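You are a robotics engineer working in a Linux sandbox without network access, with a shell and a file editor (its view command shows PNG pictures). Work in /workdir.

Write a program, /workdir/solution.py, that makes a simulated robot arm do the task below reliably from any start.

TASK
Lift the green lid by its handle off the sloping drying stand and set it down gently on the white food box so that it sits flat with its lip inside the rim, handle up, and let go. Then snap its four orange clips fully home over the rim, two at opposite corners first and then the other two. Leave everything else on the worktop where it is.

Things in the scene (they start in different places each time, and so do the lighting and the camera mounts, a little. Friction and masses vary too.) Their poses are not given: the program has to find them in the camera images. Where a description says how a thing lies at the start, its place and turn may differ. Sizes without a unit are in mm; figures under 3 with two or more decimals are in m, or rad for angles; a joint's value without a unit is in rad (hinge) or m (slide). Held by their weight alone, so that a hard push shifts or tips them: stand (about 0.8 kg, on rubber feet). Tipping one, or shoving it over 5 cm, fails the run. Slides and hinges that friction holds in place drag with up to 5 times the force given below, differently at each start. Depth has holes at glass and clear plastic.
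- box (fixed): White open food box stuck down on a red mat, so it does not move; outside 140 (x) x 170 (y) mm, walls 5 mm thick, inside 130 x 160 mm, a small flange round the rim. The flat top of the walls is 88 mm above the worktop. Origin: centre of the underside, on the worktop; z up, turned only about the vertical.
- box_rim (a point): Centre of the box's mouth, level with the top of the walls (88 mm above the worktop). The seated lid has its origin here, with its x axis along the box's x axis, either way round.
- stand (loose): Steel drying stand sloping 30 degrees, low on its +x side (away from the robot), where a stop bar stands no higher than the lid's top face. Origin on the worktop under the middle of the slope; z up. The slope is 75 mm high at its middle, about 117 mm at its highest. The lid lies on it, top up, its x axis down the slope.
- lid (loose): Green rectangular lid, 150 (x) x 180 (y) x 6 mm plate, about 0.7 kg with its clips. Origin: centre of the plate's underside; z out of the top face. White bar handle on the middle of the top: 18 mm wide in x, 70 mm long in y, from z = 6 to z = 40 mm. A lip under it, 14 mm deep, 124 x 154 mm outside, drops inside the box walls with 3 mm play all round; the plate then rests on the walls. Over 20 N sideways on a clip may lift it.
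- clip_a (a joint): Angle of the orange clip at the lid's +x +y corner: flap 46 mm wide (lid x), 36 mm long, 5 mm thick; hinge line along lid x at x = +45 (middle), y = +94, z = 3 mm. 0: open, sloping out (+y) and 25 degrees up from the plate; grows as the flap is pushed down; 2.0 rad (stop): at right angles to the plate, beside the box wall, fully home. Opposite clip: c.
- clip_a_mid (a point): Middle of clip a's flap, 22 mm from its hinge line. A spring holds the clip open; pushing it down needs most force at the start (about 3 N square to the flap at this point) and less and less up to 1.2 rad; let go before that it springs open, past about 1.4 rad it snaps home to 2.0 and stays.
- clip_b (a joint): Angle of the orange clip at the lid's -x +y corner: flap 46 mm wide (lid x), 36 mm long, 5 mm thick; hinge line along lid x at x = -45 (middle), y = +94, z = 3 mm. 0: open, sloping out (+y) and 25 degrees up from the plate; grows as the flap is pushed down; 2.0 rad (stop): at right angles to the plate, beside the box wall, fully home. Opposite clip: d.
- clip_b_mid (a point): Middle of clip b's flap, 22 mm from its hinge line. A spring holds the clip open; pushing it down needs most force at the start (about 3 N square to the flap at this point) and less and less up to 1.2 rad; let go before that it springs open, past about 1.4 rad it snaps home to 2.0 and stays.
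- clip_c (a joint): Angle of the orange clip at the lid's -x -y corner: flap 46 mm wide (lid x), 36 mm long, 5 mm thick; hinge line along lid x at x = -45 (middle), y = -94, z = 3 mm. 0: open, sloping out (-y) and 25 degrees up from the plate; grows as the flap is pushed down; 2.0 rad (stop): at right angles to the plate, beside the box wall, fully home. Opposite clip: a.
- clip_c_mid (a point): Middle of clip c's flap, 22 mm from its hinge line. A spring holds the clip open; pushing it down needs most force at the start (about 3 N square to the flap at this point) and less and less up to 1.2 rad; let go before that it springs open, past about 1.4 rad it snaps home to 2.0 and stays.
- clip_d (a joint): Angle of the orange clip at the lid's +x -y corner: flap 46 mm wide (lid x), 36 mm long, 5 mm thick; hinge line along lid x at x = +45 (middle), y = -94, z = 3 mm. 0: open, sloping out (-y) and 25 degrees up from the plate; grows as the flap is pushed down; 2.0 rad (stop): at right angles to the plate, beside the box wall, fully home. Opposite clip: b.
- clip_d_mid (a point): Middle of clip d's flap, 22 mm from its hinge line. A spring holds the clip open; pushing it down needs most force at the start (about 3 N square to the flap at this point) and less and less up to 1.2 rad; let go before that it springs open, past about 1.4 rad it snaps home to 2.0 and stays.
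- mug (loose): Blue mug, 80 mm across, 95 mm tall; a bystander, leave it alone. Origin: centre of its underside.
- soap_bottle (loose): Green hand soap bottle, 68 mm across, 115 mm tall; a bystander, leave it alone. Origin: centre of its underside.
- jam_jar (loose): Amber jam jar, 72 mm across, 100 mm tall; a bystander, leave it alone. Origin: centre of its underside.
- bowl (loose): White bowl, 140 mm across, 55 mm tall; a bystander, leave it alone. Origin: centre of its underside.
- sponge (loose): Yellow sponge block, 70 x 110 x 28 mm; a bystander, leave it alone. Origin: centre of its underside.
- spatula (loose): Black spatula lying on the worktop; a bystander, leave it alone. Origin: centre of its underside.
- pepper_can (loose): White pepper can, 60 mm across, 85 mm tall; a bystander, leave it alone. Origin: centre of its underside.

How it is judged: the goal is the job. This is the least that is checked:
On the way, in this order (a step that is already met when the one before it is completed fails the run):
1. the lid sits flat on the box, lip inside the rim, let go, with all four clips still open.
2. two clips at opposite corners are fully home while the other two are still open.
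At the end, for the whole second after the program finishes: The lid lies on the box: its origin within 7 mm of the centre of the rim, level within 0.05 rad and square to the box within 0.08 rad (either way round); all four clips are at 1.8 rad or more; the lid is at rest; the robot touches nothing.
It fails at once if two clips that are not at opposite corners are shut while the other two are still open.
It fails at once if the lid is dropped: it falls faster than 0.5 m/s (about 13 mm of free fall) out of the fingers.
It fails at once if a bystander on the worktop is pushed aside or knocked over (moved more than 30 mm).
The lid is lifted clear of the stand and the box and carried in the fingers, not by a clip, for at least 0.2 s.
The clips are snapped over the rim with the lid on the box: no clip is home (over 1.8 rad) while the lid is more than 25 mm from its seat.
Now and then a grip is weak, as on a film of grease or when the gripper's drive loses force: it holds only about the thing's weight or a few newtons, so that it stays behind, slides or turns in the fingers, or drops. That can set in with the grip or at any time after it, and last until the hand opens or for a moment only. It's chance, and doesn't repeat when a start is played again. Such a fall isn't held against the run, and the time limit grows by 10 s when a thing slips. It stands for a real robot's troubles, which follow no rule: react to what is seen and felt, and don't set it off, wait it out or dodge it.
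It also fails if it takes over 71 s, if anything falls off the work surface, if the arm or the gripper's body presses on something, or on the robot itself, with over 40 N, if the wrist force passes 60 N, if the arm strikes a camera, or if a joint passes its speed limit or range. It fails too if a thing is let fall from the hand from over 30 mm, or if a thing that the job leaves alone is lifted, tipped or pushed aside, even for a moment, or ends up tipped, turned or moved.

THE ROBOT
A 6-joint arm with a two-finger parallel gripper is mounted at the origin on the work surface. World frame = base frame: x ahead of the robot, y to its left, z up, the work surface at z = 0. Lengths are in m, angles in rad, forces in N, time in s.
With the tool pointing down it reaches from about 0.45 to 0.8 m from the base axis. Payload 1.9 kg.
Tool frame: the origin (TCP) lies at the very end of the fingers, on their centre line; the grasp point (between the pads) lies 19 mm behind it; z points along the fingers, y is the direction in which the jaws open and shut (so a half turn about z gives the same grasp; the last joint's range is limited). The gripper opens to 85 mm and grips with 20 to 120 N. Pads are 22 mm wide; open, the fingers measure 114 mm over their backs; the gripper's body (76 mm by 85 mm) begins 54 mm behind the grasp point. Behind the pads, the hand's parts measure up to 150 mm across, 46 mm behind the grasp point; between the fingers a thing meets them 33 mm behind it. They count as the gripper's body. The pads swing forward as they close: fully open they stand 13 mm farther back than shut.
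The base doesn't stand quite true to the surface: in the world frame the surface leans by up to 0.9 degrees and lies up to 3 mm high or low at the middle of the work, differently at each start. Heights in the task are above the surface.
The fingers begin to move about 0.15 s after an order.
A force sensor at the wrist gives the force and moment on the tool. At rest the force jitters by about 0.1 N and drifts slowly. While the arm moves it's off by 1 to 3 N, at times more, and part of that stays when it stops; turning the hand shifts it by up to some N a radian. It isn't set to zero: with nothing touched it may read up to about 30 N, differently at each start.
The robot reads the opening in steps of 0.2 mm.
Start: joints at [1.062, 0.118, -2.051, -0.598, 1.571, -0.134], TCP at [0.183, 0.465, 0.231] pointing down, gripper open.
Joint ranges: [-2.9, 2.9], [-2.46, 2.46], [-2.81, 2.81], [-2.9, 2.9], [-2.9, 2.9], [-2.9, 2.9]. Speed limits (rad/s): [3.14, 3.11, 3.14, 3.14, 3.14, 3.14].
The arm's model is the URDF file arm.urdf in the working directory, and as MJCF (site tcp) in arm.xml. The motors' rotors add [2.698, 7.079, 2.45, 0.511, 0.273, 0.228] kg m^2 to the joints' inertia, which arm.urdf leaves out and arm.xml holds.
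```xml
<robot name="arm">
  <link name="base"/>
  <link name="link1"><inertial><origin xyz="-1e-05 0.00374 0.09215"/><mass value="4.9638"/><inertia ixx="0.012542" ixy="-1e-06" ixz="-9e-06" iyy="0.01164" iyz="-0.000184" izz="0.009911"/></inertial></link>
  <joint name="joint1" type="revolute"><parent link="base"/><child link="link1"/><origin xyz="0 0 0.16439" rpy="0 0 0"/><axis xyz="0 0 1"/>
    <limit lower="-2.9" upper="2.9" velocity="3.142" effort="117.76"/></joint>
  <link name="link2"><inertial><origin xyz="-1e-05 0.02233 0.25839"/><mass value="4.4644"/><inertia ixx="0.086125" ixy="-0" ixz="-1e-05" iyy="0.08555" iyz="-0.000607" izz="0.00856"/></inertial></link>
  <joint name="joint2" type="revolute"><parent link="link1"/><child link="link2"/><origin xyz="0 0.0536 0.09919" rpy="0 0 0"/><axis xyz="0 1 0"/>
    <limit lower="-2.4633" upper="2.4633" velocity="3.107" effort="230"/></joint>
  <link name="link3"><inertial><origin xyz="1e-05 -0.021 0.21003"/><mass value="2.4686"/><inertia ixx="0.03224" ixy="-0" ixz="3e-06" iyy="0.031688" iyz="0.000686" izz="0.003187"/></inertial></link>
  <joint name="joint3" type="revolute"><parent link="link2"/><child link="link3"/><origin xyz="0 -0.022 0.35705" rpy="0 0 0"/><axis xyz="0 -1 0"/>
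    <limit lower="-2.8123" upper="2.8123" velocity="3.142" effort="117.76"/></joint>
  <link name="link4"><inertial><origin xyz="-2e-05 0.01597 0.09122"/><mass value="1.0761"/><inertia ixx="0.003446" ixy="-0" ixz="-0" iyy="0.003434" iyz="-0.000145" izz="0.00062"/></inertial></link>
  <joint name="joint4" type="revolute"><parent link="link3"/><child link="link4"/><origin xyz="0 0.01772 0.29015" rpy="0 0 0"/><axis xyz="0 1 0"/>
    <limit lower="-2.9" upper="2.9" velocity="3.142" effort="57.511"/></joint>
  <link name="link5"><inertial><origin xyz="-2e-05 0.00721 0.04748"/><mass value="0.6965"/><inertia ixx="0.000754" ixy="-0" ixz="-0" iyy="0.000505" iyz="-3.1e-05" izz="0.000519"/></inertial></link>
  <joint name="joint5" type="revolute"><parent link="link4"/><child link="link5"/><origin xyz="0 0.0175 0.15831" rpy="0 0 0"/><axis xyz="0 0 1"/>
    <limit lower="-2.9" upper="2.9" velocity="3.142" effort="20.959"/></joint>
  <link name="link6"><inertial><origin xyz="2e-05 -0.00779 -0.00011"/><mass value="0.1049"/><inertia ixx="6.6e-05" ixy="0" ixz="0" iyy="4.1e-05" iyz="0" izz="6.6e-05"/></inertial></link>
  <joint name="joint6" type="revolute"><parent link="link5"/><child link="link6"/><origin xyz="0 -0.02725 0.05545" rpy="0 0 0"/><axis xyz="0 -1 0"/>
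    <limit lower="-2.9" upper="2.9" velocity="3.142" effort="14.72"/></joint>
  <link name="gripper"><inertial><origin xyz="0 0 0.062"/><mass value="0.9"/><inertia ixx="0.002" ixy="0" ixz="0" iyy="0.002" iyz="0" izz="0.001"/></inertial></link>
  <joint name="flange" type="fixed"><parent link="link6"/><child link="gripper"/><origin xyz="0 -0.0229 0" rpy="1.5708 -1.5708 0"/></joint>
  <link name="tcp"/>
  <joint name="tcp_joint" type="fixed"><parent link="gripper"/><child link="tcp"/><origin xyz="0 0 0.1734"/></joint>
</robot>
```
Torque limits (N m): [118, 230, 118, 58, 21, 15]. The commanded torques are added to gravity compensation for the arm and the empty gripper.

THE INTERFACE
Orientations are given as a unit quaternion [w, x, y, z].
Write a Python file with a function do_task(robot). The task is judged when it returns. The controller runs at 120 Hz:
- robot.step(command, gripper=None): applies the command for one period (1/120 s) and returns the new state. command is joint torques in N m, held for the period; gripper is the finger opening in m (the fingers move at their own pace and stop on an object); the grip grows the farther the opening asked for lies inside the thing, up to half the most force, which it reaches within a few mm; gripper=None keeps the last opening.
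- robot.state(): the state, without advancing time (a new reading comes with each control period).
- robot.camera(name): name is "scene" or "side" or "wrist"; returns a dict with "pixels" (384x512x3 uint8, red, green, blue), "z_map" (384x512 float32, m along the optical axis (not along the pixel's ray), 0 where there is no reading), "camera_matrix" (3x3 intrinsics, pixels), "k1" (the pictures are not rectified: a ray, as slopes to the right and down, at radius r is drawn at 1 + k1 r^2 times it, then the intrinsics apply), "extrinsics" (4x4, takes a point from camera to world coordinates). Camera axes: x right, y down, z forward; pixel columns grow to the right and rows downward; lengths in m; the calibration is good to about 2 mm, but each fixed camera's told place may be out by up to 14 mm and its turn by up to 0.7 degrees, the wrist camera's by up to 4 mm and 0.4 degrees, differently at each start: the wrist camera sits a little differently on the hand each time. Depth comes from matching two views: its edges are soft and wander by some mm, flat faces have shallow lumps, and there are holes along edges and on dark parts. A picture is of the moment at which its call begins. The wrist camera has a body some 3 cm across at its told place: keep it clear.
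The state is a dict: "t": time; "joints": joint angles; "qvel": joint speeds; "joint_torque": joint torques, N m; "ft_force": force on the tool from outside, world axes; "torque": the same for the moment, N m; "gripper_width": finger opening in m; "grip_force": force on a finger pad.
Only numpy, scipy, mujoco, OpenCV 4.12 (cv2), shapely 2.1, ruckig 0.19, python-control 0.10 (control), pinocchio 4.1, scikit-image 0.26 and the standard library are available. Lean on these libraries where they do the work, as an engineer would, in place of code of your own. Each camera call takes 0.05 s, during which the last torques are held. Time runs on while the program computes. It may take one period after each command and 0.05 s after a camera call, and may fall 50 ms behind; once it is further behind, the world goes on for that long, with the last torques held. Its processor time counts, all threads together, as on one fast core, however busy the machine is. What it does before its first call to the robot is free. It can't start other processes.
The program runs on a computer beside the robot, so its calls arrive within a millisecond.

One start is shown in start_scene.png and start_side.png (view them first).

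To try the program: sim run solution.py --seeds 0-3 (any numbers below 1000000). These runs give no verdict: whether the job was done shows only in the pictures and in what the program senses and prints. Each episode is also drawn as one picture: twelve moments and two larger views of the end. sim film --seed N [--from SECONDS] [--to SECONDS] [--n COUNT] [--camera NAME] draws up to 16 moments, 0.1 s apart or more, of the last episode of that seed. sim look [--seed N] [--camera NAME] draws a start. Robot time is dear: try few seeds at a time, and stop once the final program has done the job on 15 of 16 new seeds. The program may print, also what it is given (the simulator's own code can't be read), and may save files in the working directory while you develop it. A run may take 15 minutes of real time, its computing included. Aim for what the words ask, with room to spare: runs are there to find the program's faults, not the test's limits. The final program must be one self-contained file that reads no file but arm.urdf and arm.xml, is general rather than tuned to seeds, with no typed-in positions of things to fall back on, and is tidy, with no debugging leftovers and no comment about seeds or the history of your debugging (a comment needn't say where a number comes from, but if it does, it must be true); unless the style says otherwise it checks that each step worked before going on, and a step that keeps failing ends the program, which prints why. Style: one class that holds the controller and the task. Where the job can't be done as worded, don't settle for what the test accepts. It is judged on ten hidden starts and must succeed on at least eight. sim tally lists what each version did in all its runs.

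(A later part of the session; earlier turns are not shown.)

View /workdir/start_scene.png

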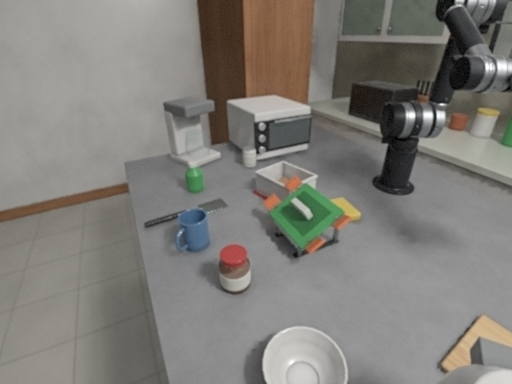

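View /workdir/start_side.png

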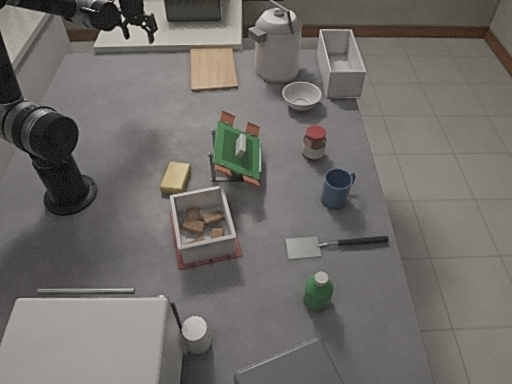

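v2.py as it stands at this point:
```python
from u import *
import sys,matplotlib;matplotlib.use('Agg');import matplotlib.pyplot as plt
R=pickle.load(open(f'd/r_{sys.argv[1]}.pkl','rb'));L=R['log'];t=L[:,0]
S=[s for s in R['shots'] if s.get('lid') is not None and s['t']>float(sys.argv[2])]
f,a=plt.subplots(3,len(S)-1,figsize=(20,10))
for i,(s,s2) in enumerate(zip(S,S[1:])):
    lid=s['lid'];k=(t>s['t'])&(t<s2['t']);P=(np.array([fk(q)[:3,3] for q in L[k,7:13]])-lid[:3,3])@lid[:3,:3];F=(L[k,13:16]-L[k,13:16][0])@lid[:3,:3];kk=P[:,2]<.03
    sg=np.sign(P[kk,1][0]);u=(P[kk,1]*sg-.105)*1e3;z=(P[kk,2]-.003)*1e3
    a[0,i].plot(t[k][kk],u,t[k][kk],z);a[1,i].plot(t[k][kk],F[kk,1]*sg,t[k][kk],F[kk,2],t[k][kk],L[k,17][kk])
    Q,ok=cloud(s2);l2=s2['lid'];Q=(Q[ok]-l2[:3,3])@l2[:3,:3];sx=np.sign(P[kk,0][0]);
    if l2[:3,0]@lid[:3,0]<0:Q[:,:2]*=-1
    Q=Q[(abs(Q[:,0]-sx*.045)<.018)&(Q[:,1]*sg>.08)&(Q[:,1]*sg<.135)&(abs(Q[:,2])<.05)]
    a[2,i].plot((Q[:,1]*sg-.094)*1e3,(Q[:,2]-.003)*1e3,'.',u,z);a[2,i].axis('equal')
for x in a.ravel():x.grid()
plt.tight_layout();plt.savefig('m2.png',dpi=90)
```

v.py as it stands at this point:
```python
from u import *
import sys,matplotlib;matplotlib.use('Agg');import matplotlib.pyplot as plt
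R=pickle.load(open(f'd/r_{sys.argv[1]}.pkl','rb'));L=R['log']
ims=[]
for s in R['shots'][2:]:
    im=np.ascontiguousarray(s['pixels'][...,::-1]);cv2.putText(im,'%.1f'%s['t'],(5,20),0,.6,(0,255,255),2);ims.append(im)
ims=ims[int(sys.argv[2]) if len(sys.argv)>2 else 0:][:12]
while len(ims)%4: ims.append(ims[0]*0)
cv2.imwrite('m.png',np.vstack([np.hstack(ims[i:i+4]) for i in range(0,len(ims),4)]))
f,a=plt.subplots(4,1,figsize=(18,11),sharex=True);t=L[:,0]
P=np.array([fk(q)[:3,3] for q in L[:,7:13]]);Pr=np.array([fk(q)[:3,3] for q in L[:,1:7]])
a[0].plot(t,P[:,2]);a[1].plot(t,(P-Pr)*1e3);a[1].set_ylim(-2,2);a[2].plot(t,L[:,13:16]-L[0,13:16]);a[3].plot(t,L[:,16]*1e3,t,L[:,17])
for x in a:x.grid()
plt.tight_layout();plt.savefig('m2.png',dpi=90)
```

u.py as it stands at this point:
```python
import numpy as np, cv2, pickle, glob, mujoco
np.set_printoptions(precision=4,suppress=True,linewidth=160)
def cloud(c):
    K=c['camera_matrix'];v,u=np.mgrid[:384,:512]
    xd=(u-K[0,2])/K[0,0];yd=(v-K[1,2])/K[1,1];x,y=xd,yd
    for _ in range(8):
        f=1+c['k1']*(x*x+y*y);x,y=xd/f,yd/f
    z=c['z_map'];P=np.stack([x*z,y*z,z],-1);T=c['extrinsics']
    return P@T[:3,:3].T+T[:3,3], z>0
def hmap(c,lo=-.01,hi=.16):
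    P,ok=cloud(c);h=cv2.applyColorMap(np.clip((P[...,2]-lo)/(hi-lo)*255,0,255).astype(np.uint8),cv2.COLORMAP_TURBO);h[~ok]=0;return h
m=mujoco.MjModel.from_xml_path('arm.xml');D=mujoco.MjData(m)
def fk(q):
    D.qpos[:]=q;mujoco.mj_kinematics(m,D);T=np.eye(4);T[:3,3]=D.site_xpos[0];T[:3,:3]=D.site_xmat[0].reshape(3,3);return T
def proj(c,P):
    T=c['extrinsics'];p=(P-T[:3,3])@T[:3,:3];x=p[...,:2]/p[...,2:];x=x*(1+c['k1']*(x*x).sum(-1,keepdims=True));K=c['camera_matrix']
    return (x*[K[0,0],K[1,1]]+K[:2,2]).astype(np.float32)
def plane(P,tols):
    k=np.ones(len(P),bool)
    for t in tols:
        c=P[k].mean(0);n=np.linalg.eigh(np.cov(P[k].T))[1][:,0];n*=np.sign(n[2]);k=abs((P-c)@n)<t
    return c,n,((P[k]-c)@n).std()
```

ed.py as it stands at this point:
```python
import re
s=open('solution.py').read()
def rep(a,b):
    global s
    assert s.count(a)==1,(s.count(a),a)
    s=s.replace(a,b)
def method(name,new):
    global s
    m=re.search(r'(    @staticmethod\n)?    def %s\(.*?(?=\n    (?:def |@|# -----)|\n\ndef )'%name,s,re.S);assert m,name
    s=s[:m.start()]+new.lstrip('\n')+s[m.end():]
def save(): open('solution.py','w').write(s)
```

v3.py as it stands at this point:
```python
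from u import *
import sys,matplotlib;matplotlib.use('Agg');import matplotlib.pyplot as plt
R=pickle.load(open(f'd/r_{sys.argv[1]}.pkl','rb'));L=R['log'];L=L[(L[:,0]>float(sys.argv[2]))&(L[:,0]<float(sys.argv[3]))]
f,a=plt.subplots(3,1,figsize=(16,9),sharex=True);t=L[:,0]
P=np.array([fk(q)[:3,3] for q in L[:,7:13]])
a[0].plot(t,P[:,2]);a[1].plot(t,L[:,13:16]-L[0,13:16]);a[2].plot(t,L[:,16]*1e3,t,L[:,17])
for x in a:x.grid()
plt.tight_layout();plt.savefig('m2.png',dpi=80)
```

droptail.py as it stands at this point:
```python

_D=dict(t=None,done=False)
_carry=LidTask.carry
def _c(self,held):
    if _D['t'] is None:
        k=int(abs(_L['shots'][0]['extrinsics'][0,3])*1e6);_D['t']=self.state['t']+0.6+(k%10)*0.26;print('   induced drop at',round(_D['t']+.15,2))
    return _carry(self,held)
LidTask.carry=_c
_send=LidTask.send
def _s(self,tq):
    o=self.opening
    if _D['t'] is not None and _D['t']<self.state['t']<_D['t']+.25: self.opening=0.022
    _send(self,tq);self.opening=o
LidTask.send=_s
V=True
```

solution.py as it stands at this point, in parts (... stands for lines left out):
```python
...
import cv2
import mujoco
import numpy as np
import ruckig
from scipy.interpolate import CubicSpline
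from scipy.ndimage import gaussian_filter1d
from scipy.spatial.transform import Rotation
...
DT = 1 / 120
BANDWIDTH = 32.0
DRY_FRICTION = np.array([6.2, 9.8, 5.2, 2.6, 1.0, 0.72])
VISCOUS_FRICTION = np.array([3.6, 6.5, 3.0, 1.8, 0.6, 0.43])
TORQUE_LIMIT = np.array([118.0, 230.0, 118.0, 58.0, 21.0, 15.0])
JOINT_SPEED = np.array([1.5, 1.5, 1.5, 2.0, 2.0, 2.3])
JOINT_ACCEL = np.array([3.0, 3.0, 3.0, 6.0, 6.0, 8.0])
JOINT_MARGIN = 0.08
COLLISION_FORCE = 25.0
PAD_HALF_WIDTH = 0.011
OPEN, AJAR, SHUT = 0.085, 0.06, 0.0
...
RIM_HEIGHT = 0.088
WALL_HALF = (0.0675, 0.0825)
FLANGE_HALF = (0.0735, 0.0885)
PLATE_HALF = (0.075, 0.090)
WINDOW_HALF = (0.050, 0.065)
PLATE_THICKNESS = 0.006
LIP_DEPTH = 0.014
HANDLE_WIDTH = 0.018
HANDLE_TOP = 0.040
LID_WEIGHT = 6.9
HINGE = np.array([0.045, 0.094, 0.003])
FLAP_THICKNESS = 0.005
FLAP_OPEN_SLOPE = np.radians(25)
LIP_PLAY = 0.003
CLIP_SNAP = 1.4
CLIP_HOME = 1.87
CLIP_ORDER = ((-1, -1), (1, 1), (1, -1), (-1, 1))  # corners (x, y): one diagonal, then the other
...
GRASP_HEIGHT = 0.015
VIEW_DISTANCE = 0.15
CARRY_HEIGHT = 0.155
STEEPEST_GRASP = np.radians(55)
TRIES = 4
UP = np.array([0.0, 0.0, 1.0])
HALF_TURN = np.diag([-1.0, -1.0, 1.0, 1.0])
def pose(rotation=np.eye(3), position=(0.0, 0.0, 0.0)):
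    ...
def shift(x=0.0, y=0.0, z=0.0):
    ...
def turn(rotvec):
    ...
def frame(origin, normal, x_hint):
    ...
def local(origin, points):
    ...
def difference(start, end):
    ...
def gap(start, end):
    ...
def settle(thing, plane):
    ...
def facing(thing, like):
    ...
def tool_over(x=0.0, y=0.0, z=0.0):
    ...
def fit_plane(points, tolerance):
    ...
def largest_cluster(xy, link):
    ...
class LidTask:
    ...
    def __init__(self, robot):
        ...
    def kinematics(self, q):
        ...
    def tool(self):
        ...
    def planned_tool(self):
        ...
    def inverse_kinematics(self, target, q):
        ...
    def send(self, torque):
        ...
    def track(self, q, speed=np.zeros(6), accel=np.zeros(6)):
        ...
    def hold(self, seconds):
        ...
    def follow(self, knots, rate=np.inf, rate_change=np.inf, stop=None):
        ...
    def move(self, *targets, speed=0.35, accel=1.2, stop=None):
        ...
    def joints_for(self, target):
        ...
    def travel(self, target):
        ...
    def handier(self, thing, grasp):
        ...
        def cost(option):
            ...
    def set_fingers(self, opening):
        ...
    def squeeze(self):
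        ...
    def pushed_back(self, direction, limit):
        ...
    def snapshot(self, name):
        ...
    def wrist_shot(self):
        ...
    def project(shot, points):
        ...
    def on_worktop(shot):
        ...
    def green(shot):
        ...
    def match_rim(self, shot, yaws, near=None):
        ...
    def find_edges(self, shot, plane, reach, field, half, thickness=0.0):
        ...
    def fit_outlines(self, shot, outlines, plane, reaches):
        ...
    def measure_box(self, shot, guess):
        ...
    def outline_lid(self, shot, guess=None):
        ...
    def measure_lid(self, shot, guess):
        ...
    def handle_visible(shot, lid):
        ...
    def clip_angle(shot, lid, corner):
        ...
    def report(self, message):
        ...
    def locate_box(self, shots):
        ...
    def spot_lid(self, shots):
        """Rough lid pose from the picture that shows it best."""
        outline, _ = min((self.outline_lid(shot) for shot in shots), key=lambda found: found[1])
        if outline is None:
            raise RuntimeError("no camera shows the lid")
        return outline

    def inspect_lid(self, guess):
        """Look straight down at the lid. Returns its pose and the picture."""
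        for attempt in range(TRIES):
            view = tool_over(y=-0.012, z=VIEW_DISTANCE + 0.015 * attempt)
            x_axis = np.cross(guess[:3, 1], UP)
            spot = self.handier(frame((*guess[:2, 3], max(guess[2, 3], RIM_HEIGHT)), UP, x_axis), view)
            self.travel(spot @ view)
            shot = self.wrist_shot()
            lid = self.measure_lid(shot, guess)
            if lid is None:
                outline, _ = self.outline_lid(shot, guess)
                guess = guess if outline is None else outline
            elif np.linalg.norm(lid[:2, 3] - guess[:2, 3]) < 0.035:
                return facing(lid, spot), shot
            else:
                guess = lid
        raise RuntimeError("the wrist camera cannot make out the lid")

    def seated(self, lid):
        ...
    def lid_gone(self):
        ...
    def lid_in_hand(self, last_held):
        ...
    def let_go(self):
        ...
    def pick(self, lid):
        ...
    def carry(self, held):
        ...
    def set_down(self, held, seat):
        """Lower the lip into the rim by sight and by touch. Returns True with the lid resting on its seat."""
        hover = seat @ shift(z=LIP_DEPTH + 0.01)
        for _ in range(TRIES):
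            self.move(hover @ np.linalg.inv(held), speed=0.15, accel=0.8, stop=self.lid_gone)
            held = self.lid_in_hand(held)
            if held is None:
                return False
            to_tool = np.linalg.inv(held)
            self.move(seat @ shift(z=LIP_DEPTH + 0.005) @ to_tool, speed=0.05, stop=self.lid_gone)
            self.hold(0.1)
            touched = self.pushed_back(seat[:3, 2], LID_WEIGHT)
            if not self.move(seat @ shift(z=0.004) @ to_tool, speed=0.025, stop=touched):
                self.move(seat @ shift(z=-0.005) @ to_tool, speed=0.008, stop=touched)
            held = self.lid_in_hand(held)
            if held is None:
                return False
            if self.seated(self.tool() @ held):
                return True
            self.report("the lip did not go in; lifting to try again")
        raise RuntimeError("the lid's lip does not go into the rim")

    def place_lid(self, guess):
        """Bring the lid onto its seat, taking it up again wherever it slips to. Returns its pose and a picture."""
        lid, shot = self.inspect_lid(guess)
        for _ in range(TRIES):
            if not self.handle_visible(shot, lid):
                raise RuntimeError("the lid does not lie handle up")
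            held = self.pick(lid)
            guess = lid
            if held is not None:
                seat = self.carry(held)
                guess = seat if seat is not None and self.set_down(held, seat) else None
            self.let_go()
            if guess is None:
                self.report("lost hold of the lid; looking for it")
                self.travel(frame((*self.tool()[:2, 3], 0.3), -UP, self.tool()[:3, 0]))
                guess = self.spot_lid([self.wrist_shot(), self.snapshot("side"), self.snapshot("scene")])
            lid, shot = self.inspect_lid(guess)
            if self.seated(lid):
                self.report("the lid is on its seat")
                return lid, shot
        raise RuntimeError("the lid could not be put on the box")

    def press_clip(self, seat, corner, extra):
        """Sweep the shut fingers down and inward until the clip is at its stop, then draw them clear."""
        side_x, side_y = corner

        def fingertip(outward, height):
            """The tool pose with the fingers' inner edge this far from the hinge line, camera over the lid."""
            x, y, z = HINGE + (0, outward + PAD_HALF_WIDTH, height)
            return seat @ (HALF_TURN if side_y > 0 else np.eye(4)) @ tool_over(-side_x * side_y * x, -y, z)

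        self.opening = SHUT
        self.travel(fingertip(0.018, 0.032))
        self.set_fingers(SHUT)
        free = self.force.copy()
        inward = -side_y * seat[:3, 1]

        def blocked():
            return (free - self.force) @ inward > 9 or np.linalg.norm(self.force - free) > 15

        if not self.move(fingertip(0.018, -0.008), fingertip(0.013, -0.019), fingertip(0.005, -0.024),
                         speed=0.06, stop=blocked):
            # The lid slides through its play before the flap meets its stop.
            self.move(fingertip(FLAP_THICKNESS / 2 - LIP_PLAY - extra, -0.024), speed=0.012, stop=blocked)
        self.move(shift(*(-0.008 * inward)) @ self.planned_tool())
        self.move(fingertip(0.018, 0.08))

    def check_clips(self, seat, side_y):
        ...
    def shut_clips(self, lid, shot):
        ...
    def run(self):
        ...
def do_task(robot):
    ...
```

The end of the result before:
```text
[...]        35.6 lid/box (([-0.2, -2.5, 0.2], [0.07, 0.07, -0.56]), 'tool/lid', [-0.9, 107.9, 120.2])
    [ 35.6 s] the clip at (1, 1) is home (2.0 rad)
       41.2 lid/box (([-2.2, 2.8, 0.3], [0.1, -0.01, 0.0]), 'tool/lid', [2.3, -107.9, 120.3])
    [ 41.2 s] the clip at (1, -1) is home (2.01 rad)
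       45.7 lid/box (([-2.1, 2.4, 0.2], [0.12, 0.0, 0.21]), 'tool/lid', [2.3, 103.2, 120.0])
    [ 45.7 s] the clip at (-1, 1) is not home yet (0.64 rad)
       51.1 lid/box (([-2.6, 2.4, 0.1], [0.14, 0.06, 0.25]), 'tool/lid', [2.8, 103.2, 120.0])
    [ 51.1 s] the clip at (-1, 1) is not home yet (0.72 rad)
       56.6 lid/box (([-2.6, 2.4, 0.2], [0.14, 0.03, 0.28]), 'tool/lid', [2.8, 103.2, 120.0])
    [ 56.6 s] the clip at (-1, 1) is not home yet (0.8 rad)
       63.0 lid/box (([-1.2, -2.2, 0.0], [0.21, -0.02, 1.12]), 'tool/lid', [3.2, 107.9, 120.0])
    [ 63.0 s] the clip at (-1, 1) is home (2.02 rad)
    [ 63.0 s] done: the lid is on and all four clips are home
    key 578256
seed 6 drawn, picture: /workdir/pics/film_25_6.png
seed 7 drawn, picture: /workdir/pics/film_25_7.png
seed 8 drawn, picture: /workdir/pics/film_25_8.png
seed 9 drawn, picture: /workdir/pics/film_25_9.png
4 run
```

```bash
cd /workdir; python v2.py 578256 24; python v.py 578256 14;  sim film --seed 9 --from 42.2 --to 43.8 --n 12 --camera scene
```

```text
picture: /workdir/pics/part_2_9.png
```

View /workdir/m.png

```bash
cd /workdir; python v2.py 578256 24
```

View /workdir/m2.png

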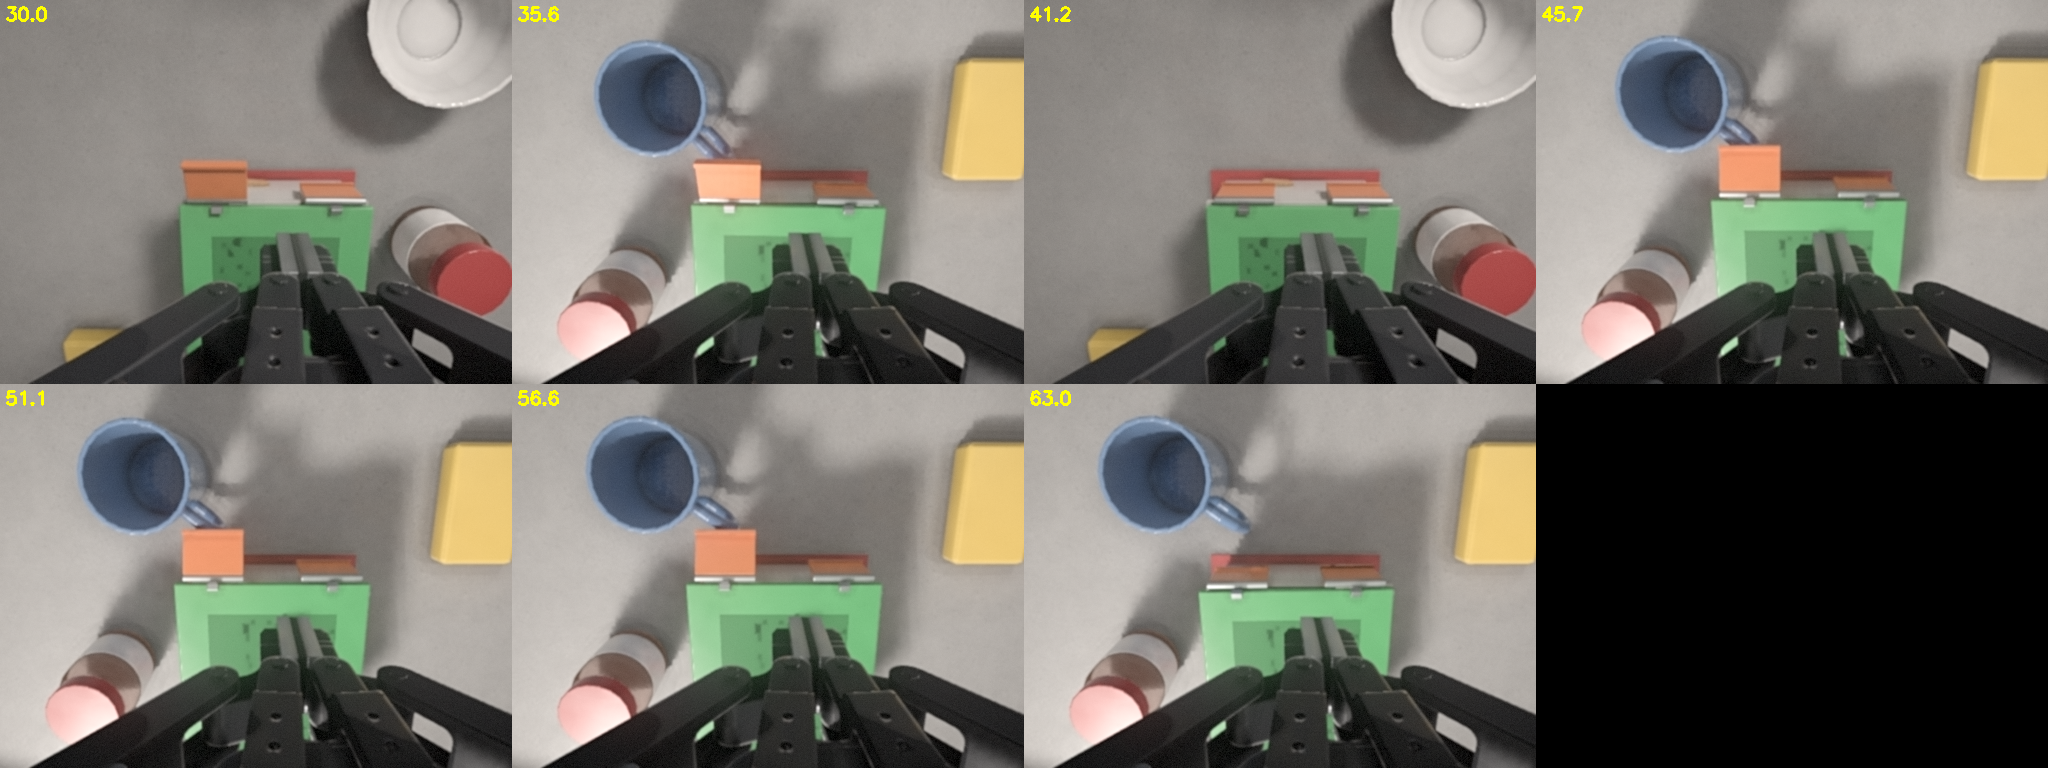

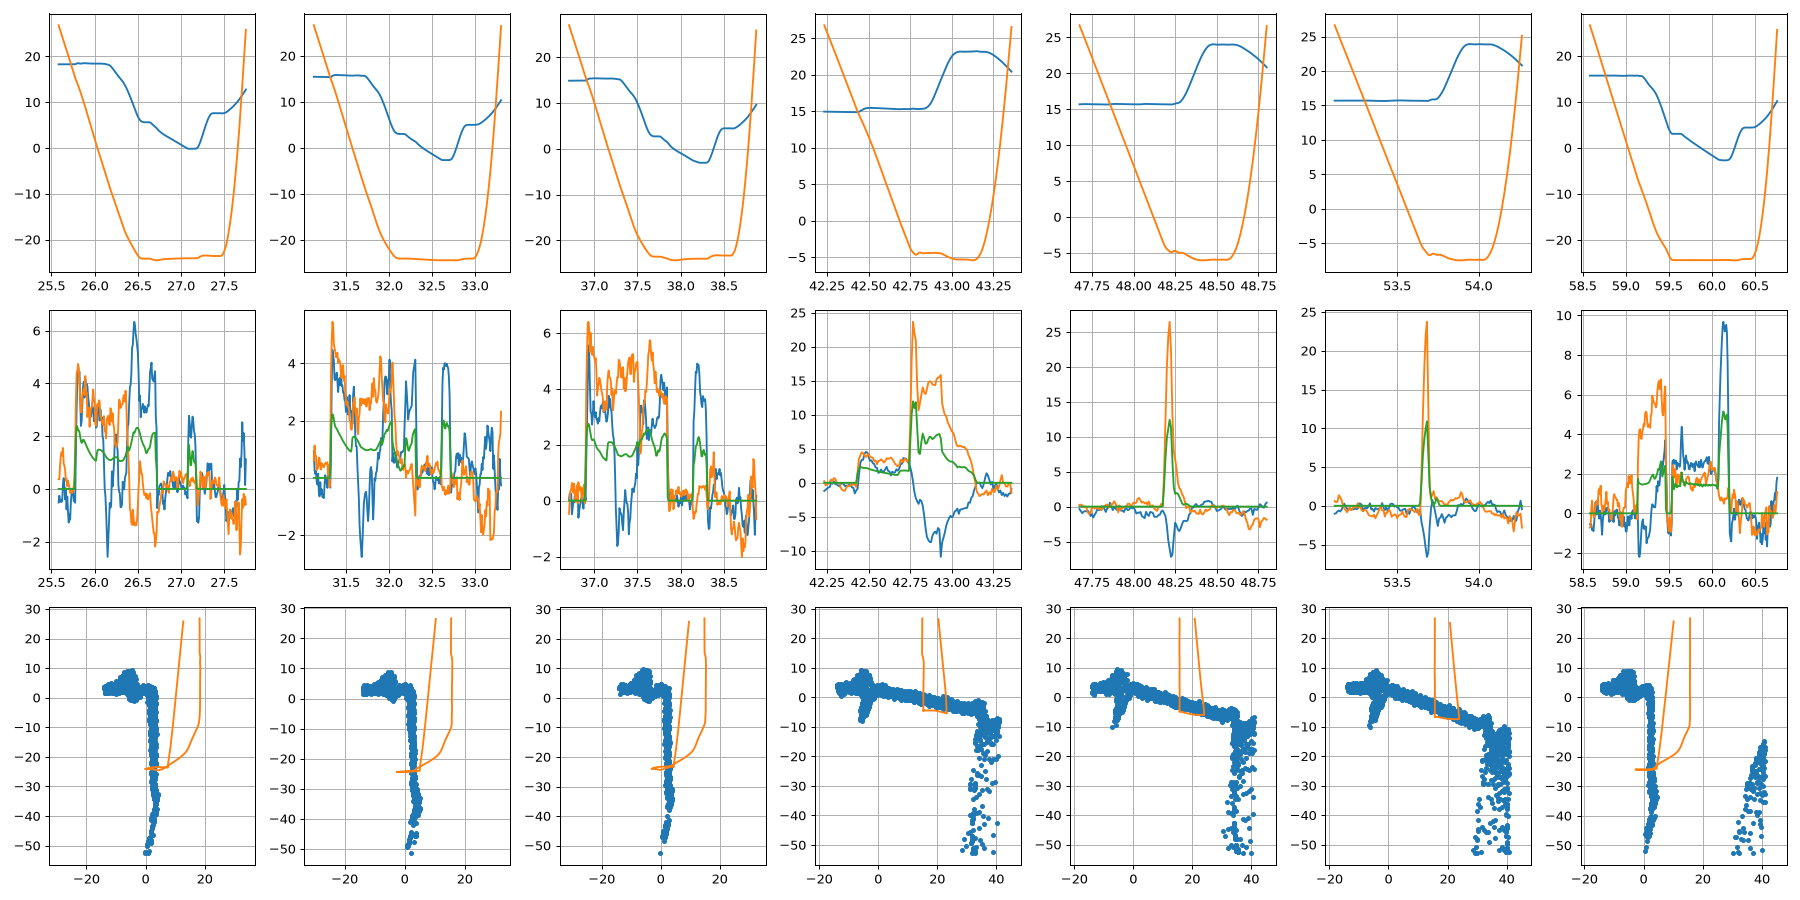

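```bash
cd /workdir; cat > t8.py <<'E'
from u import *
import sys
R=pickle.load(open(f'd/r_{sys.argv[1]}.pkl','rb'));ims=[]
y,x=np.mgrid[.35:-.3:-.001,.4:.9:.001]
for s in R['shots']:
    if s['name']=='wrist' and s['tool'][2,3]>.2 and len(ims)<99:
        uv=proj(s,np.dstack([x,y,x*0+.08]));im=cv2.remap(s['pixels'][...,::-1],uv[...,0],uv[...,1],1);cv2.putText(im,'%.1f'%s['t'],(5,20),0,.6,(0,255,255),2)
        for g in range(0,650,50):cv2.line(im,(0,g),(500,g),(255,255,0));cv2.line(im,(g,0),(g,650),(255,255,0))
        ims.append(im)
ims=ims[:6]+[ims[7],ims[-1]]
cv2.imwrite('m.png',np.vstack([np.hstack(ims[:4]),np.hstack(ims[4:])]))
E
python t8.py 578256
```

View /workdir/m.png

View /workdir/pics/film_21_9.png

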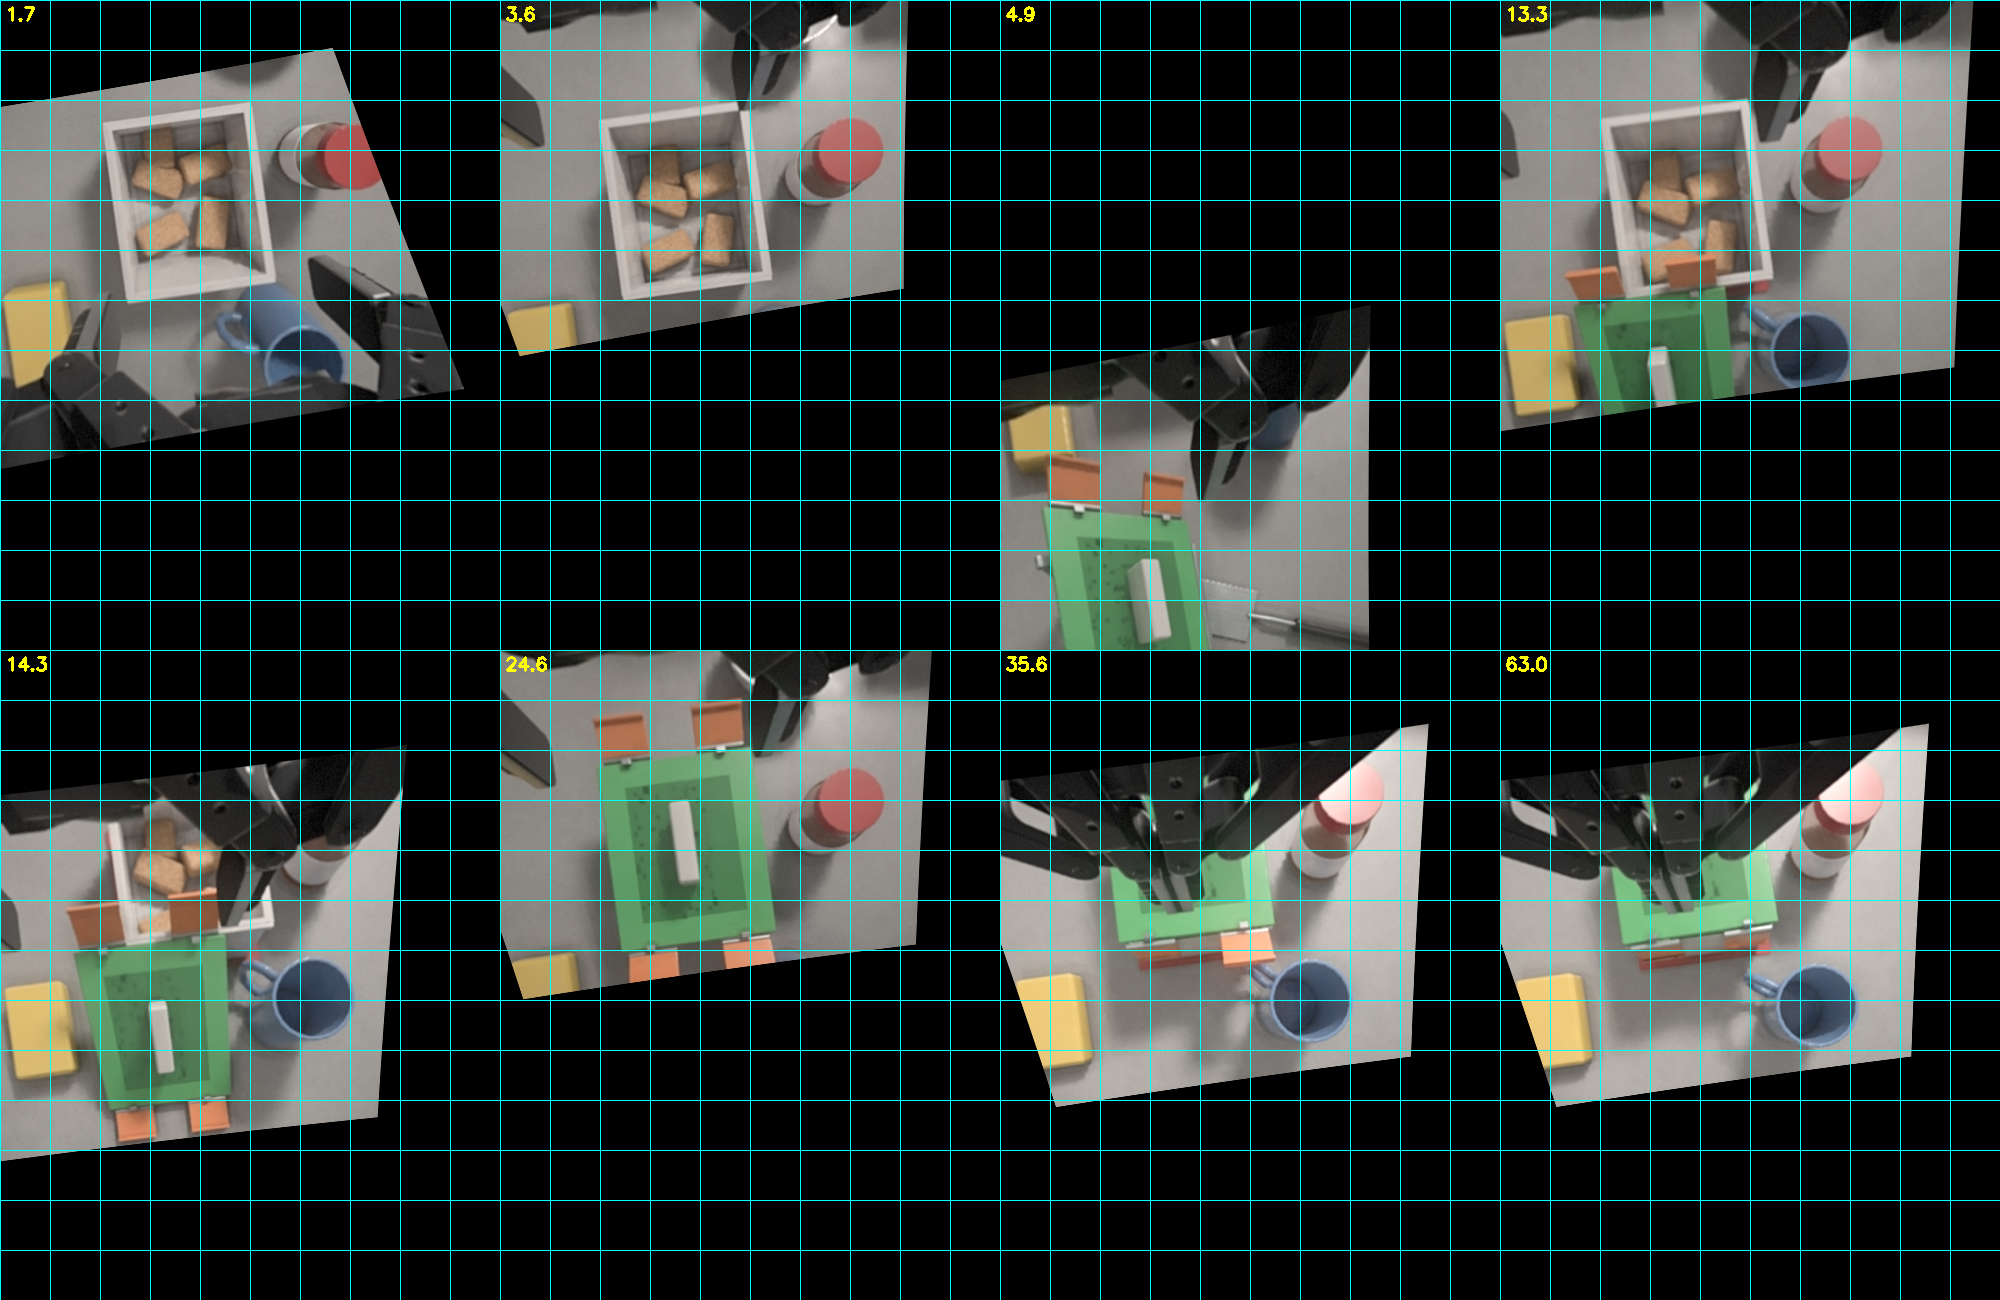

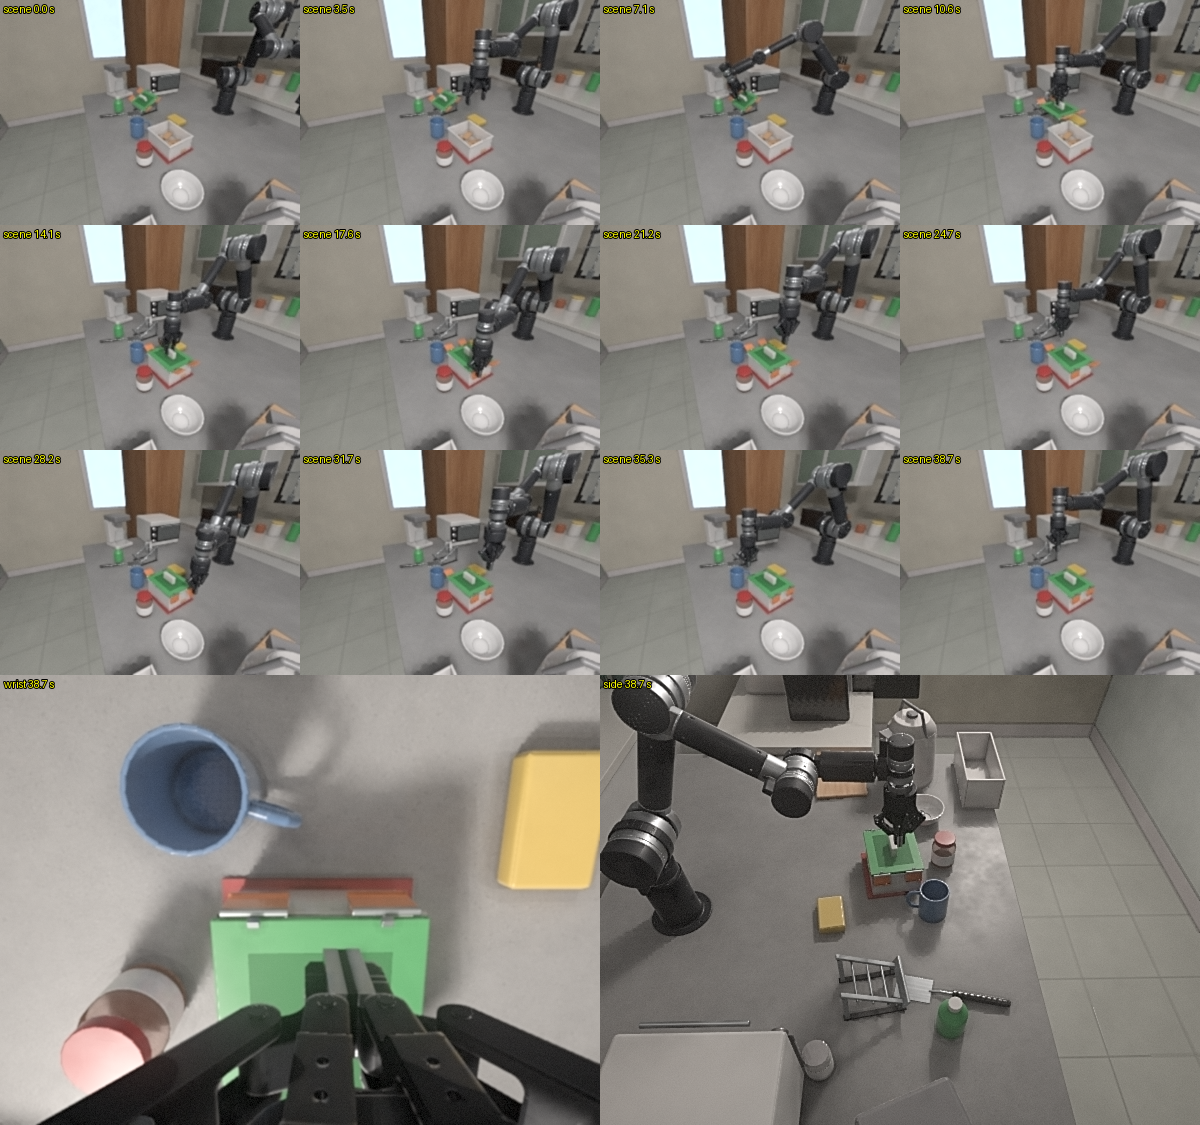

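```bash
cd /workdir; cat > e6.py <<'E'
from ed import *
rep("fingertip(0.018, 0.032)","fingertip(0.015, 0.032)")
rep("fingertip(0.018, -0.008), fingertip(0.013, -0.019)","fingertip(0.015, -0.009), fingertip(0.012, -0.019)")
rep("-0.008 * inward","-0.004 * inward")
rep("fingertip(0.018, 0.08)","fingertip(0.015, 0.08)")
rep('''        hover = seat @ shift(z=LIP_DEPTH + 0.01)
''','''        hover = seat @ shift(z=LIP_DEPTH + 0.01)
        held = self.lid_in_hand(held)
        if held is None:
            return False
''')
save()
E
python e6.py; sed -i 's/+0.6+(k%10)\*0.26/+1.25+(k%10)*0.11/; s/^V=True/V=False/' droptail.py
cat >> droptail.py <<'E'
_wrap('inspect_lid',lambda s,a,r:print('   %.1f seen'%s.state['t'],_fmt(np.linalg.inv(facing(s.box,r[0]))@r[0])))
E
cat solution.py devtail.py droptail.py > drop.py; sim run drop.py --seeds 13-17 | grep -v "is home"; python v3.py 574412 5.5 24
```

View /workdir/m2.png

```text
seed 13: ran (48.29 s, 0.16 s of it while the program computed)
  peaks (forces smoothed over 0.04 s; joint_speed as a share of its limit): {'wrist_N': 9.87, 'joint_speed': 0.73}
  printed:
    [  3.7 s] box rim at [0.562 0.125 0.091]
       4.9 seen ([-26.9, 340.7, -0.6], [0.02, -29.96, -12.04])
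       induced drop at 10.03
    [ 11.7 s] lost hold of the lid; looking for it
       13.3 seen ([-40.8, 343.6, -4.2], [0.04, -27.19, -11.54])
       24.6 seen ([-0.1, 0.1, 0.4], [0.04, 0.01, 0.01])
    [ 24.6 s] the lid is on its seat
    [ 46.7 s] done: the lid is on and all four clips are home
    key 551950
seed 14: ran (48.74 s, 0.16 s of it while the program computed)
  peaks (forces smoothed over 0.04 s; joint_speed as a share of its limit): {'wrist_N': 13.82, 'joint_speed': 0.73}
  printed:
    [  3.9 s] box rim at [ 0.544 -0.114  0.088]
       5.3 seen ([-34.8, 412.0, -0.5], [0.13, 29.98, 14.32])
       induced drop at 10.29
    [ 11.9 s] lost hold of the lid; looking for it
       13.6 seen ([-19.1, 418.0, -4.0], [0.07, 27.2, 13.23])
       25.0 seen ([0.1, -0.2, 0.4], [0.1, 0.01, -0.01])
    [ 25.0 s] the lid is on its seat
    [ 47.2 s] done: the lid is on and all four clips are home
    key 540270
seed 15: ran (49.52 s, 0.17 s of it while the program computed)
  peaks (forces smoothed over 0.04 s; joint_speed as a share of its limit): {'wrist_N': 13.96, 'joint_speed': 0.73}
  printed:
    [  4.1 s] box rim at [ 0.519 -0.27   0.084]
       5.4 seen ([106.3, 416.8, -0.2], [0.05, 29.95, -14.89])
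       induced drop at 11.5
    [ 13.2 s] lost hold of the lid; looking for it
       14.9 seen ([33.5, 146.0, -28.9], [-34.43, 0.1, -6.03])
       25.5 seen ([-0.0, -0.4, 0.4], [0.06, 0.02, -0.08])
    [ 25.5 s] the lid is on its seat
    [ 48.0 s] done: the lid is on and all four clips are home
    key 548449
seed 16: ran (54.33 s, 0.17 s of it while the program computed)
  peaks (forces smoothed over 0.04 s; joint_speed as a share of its limit): {'wrist_N': 14.61, 'joint_speed': 0.73}
  printed:
    [  3.7 s] box rim at [0.585 0.148 0.09 ]
       4.8 seen ([42.8, 298.7, -0.5], [0.05, -30.01, 0.76])
    [  8.7 s] the lid did not come up with the fingers
       11.0 seen ([42.5, 298.7, -0.6], [0.16, -29.97, 0.74])
       induced drop at 16.35
    [ 18.0 s] lost hold of the lid; looking for it
       19.9 seen ([-77.0, 235.1, -47.4], [-0.04, -26.87, 39.79])
       30.8 seen ([0.1, 0.0, 0.3], [0.1, 0.0, -0.09])
    [ 30.8 s] the lid is on its seat
    [ 52.8 s] done: the lid is on and all four clips are home
    key 576273
seed 17: ran (47.93 s, 0.15 s of it while the program computed)
  peaks (forces smoothed over 0.04 s; joint_speed as a share of its limit): {'wrist_N': 12.78, 'joint_speed': 0.73}
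  printed:
    [  4.0 s] box rim at [ 0.583 -0.149  0.089]
       5.1 seen ([-139.4, 265.2, -0.4], [0.02, 29.96, 10.66])
       induced drop at 10.11
    [ 11.8 s] lost hold of the lid; looking for it
       13.5 seen ([-8.4, 221.2, -47.2], [0.19, 27.08, 0.85])
       24.6 seen ([0.4, -0.6, 0.4], [0.05, 0.03, 0.05])
    [ 24.6 s] the lid is on its seat
    [ 46.4 s] done: the lid is on and all four clips are home
    key 543811
seed 13 drawn, picture: /workdir/pics/film_30_13.png
seed 14 drawn, picture: /workdir/pics/film_30_14.png
seed 15 drawn, picture: /workdir/pics/film_30_15.png
seed 16 drawn, picture: /workdir/pics/film_30_16.png
seed 17 drawn, picture: /workdir/pics/film_30_17.png
5 run
```

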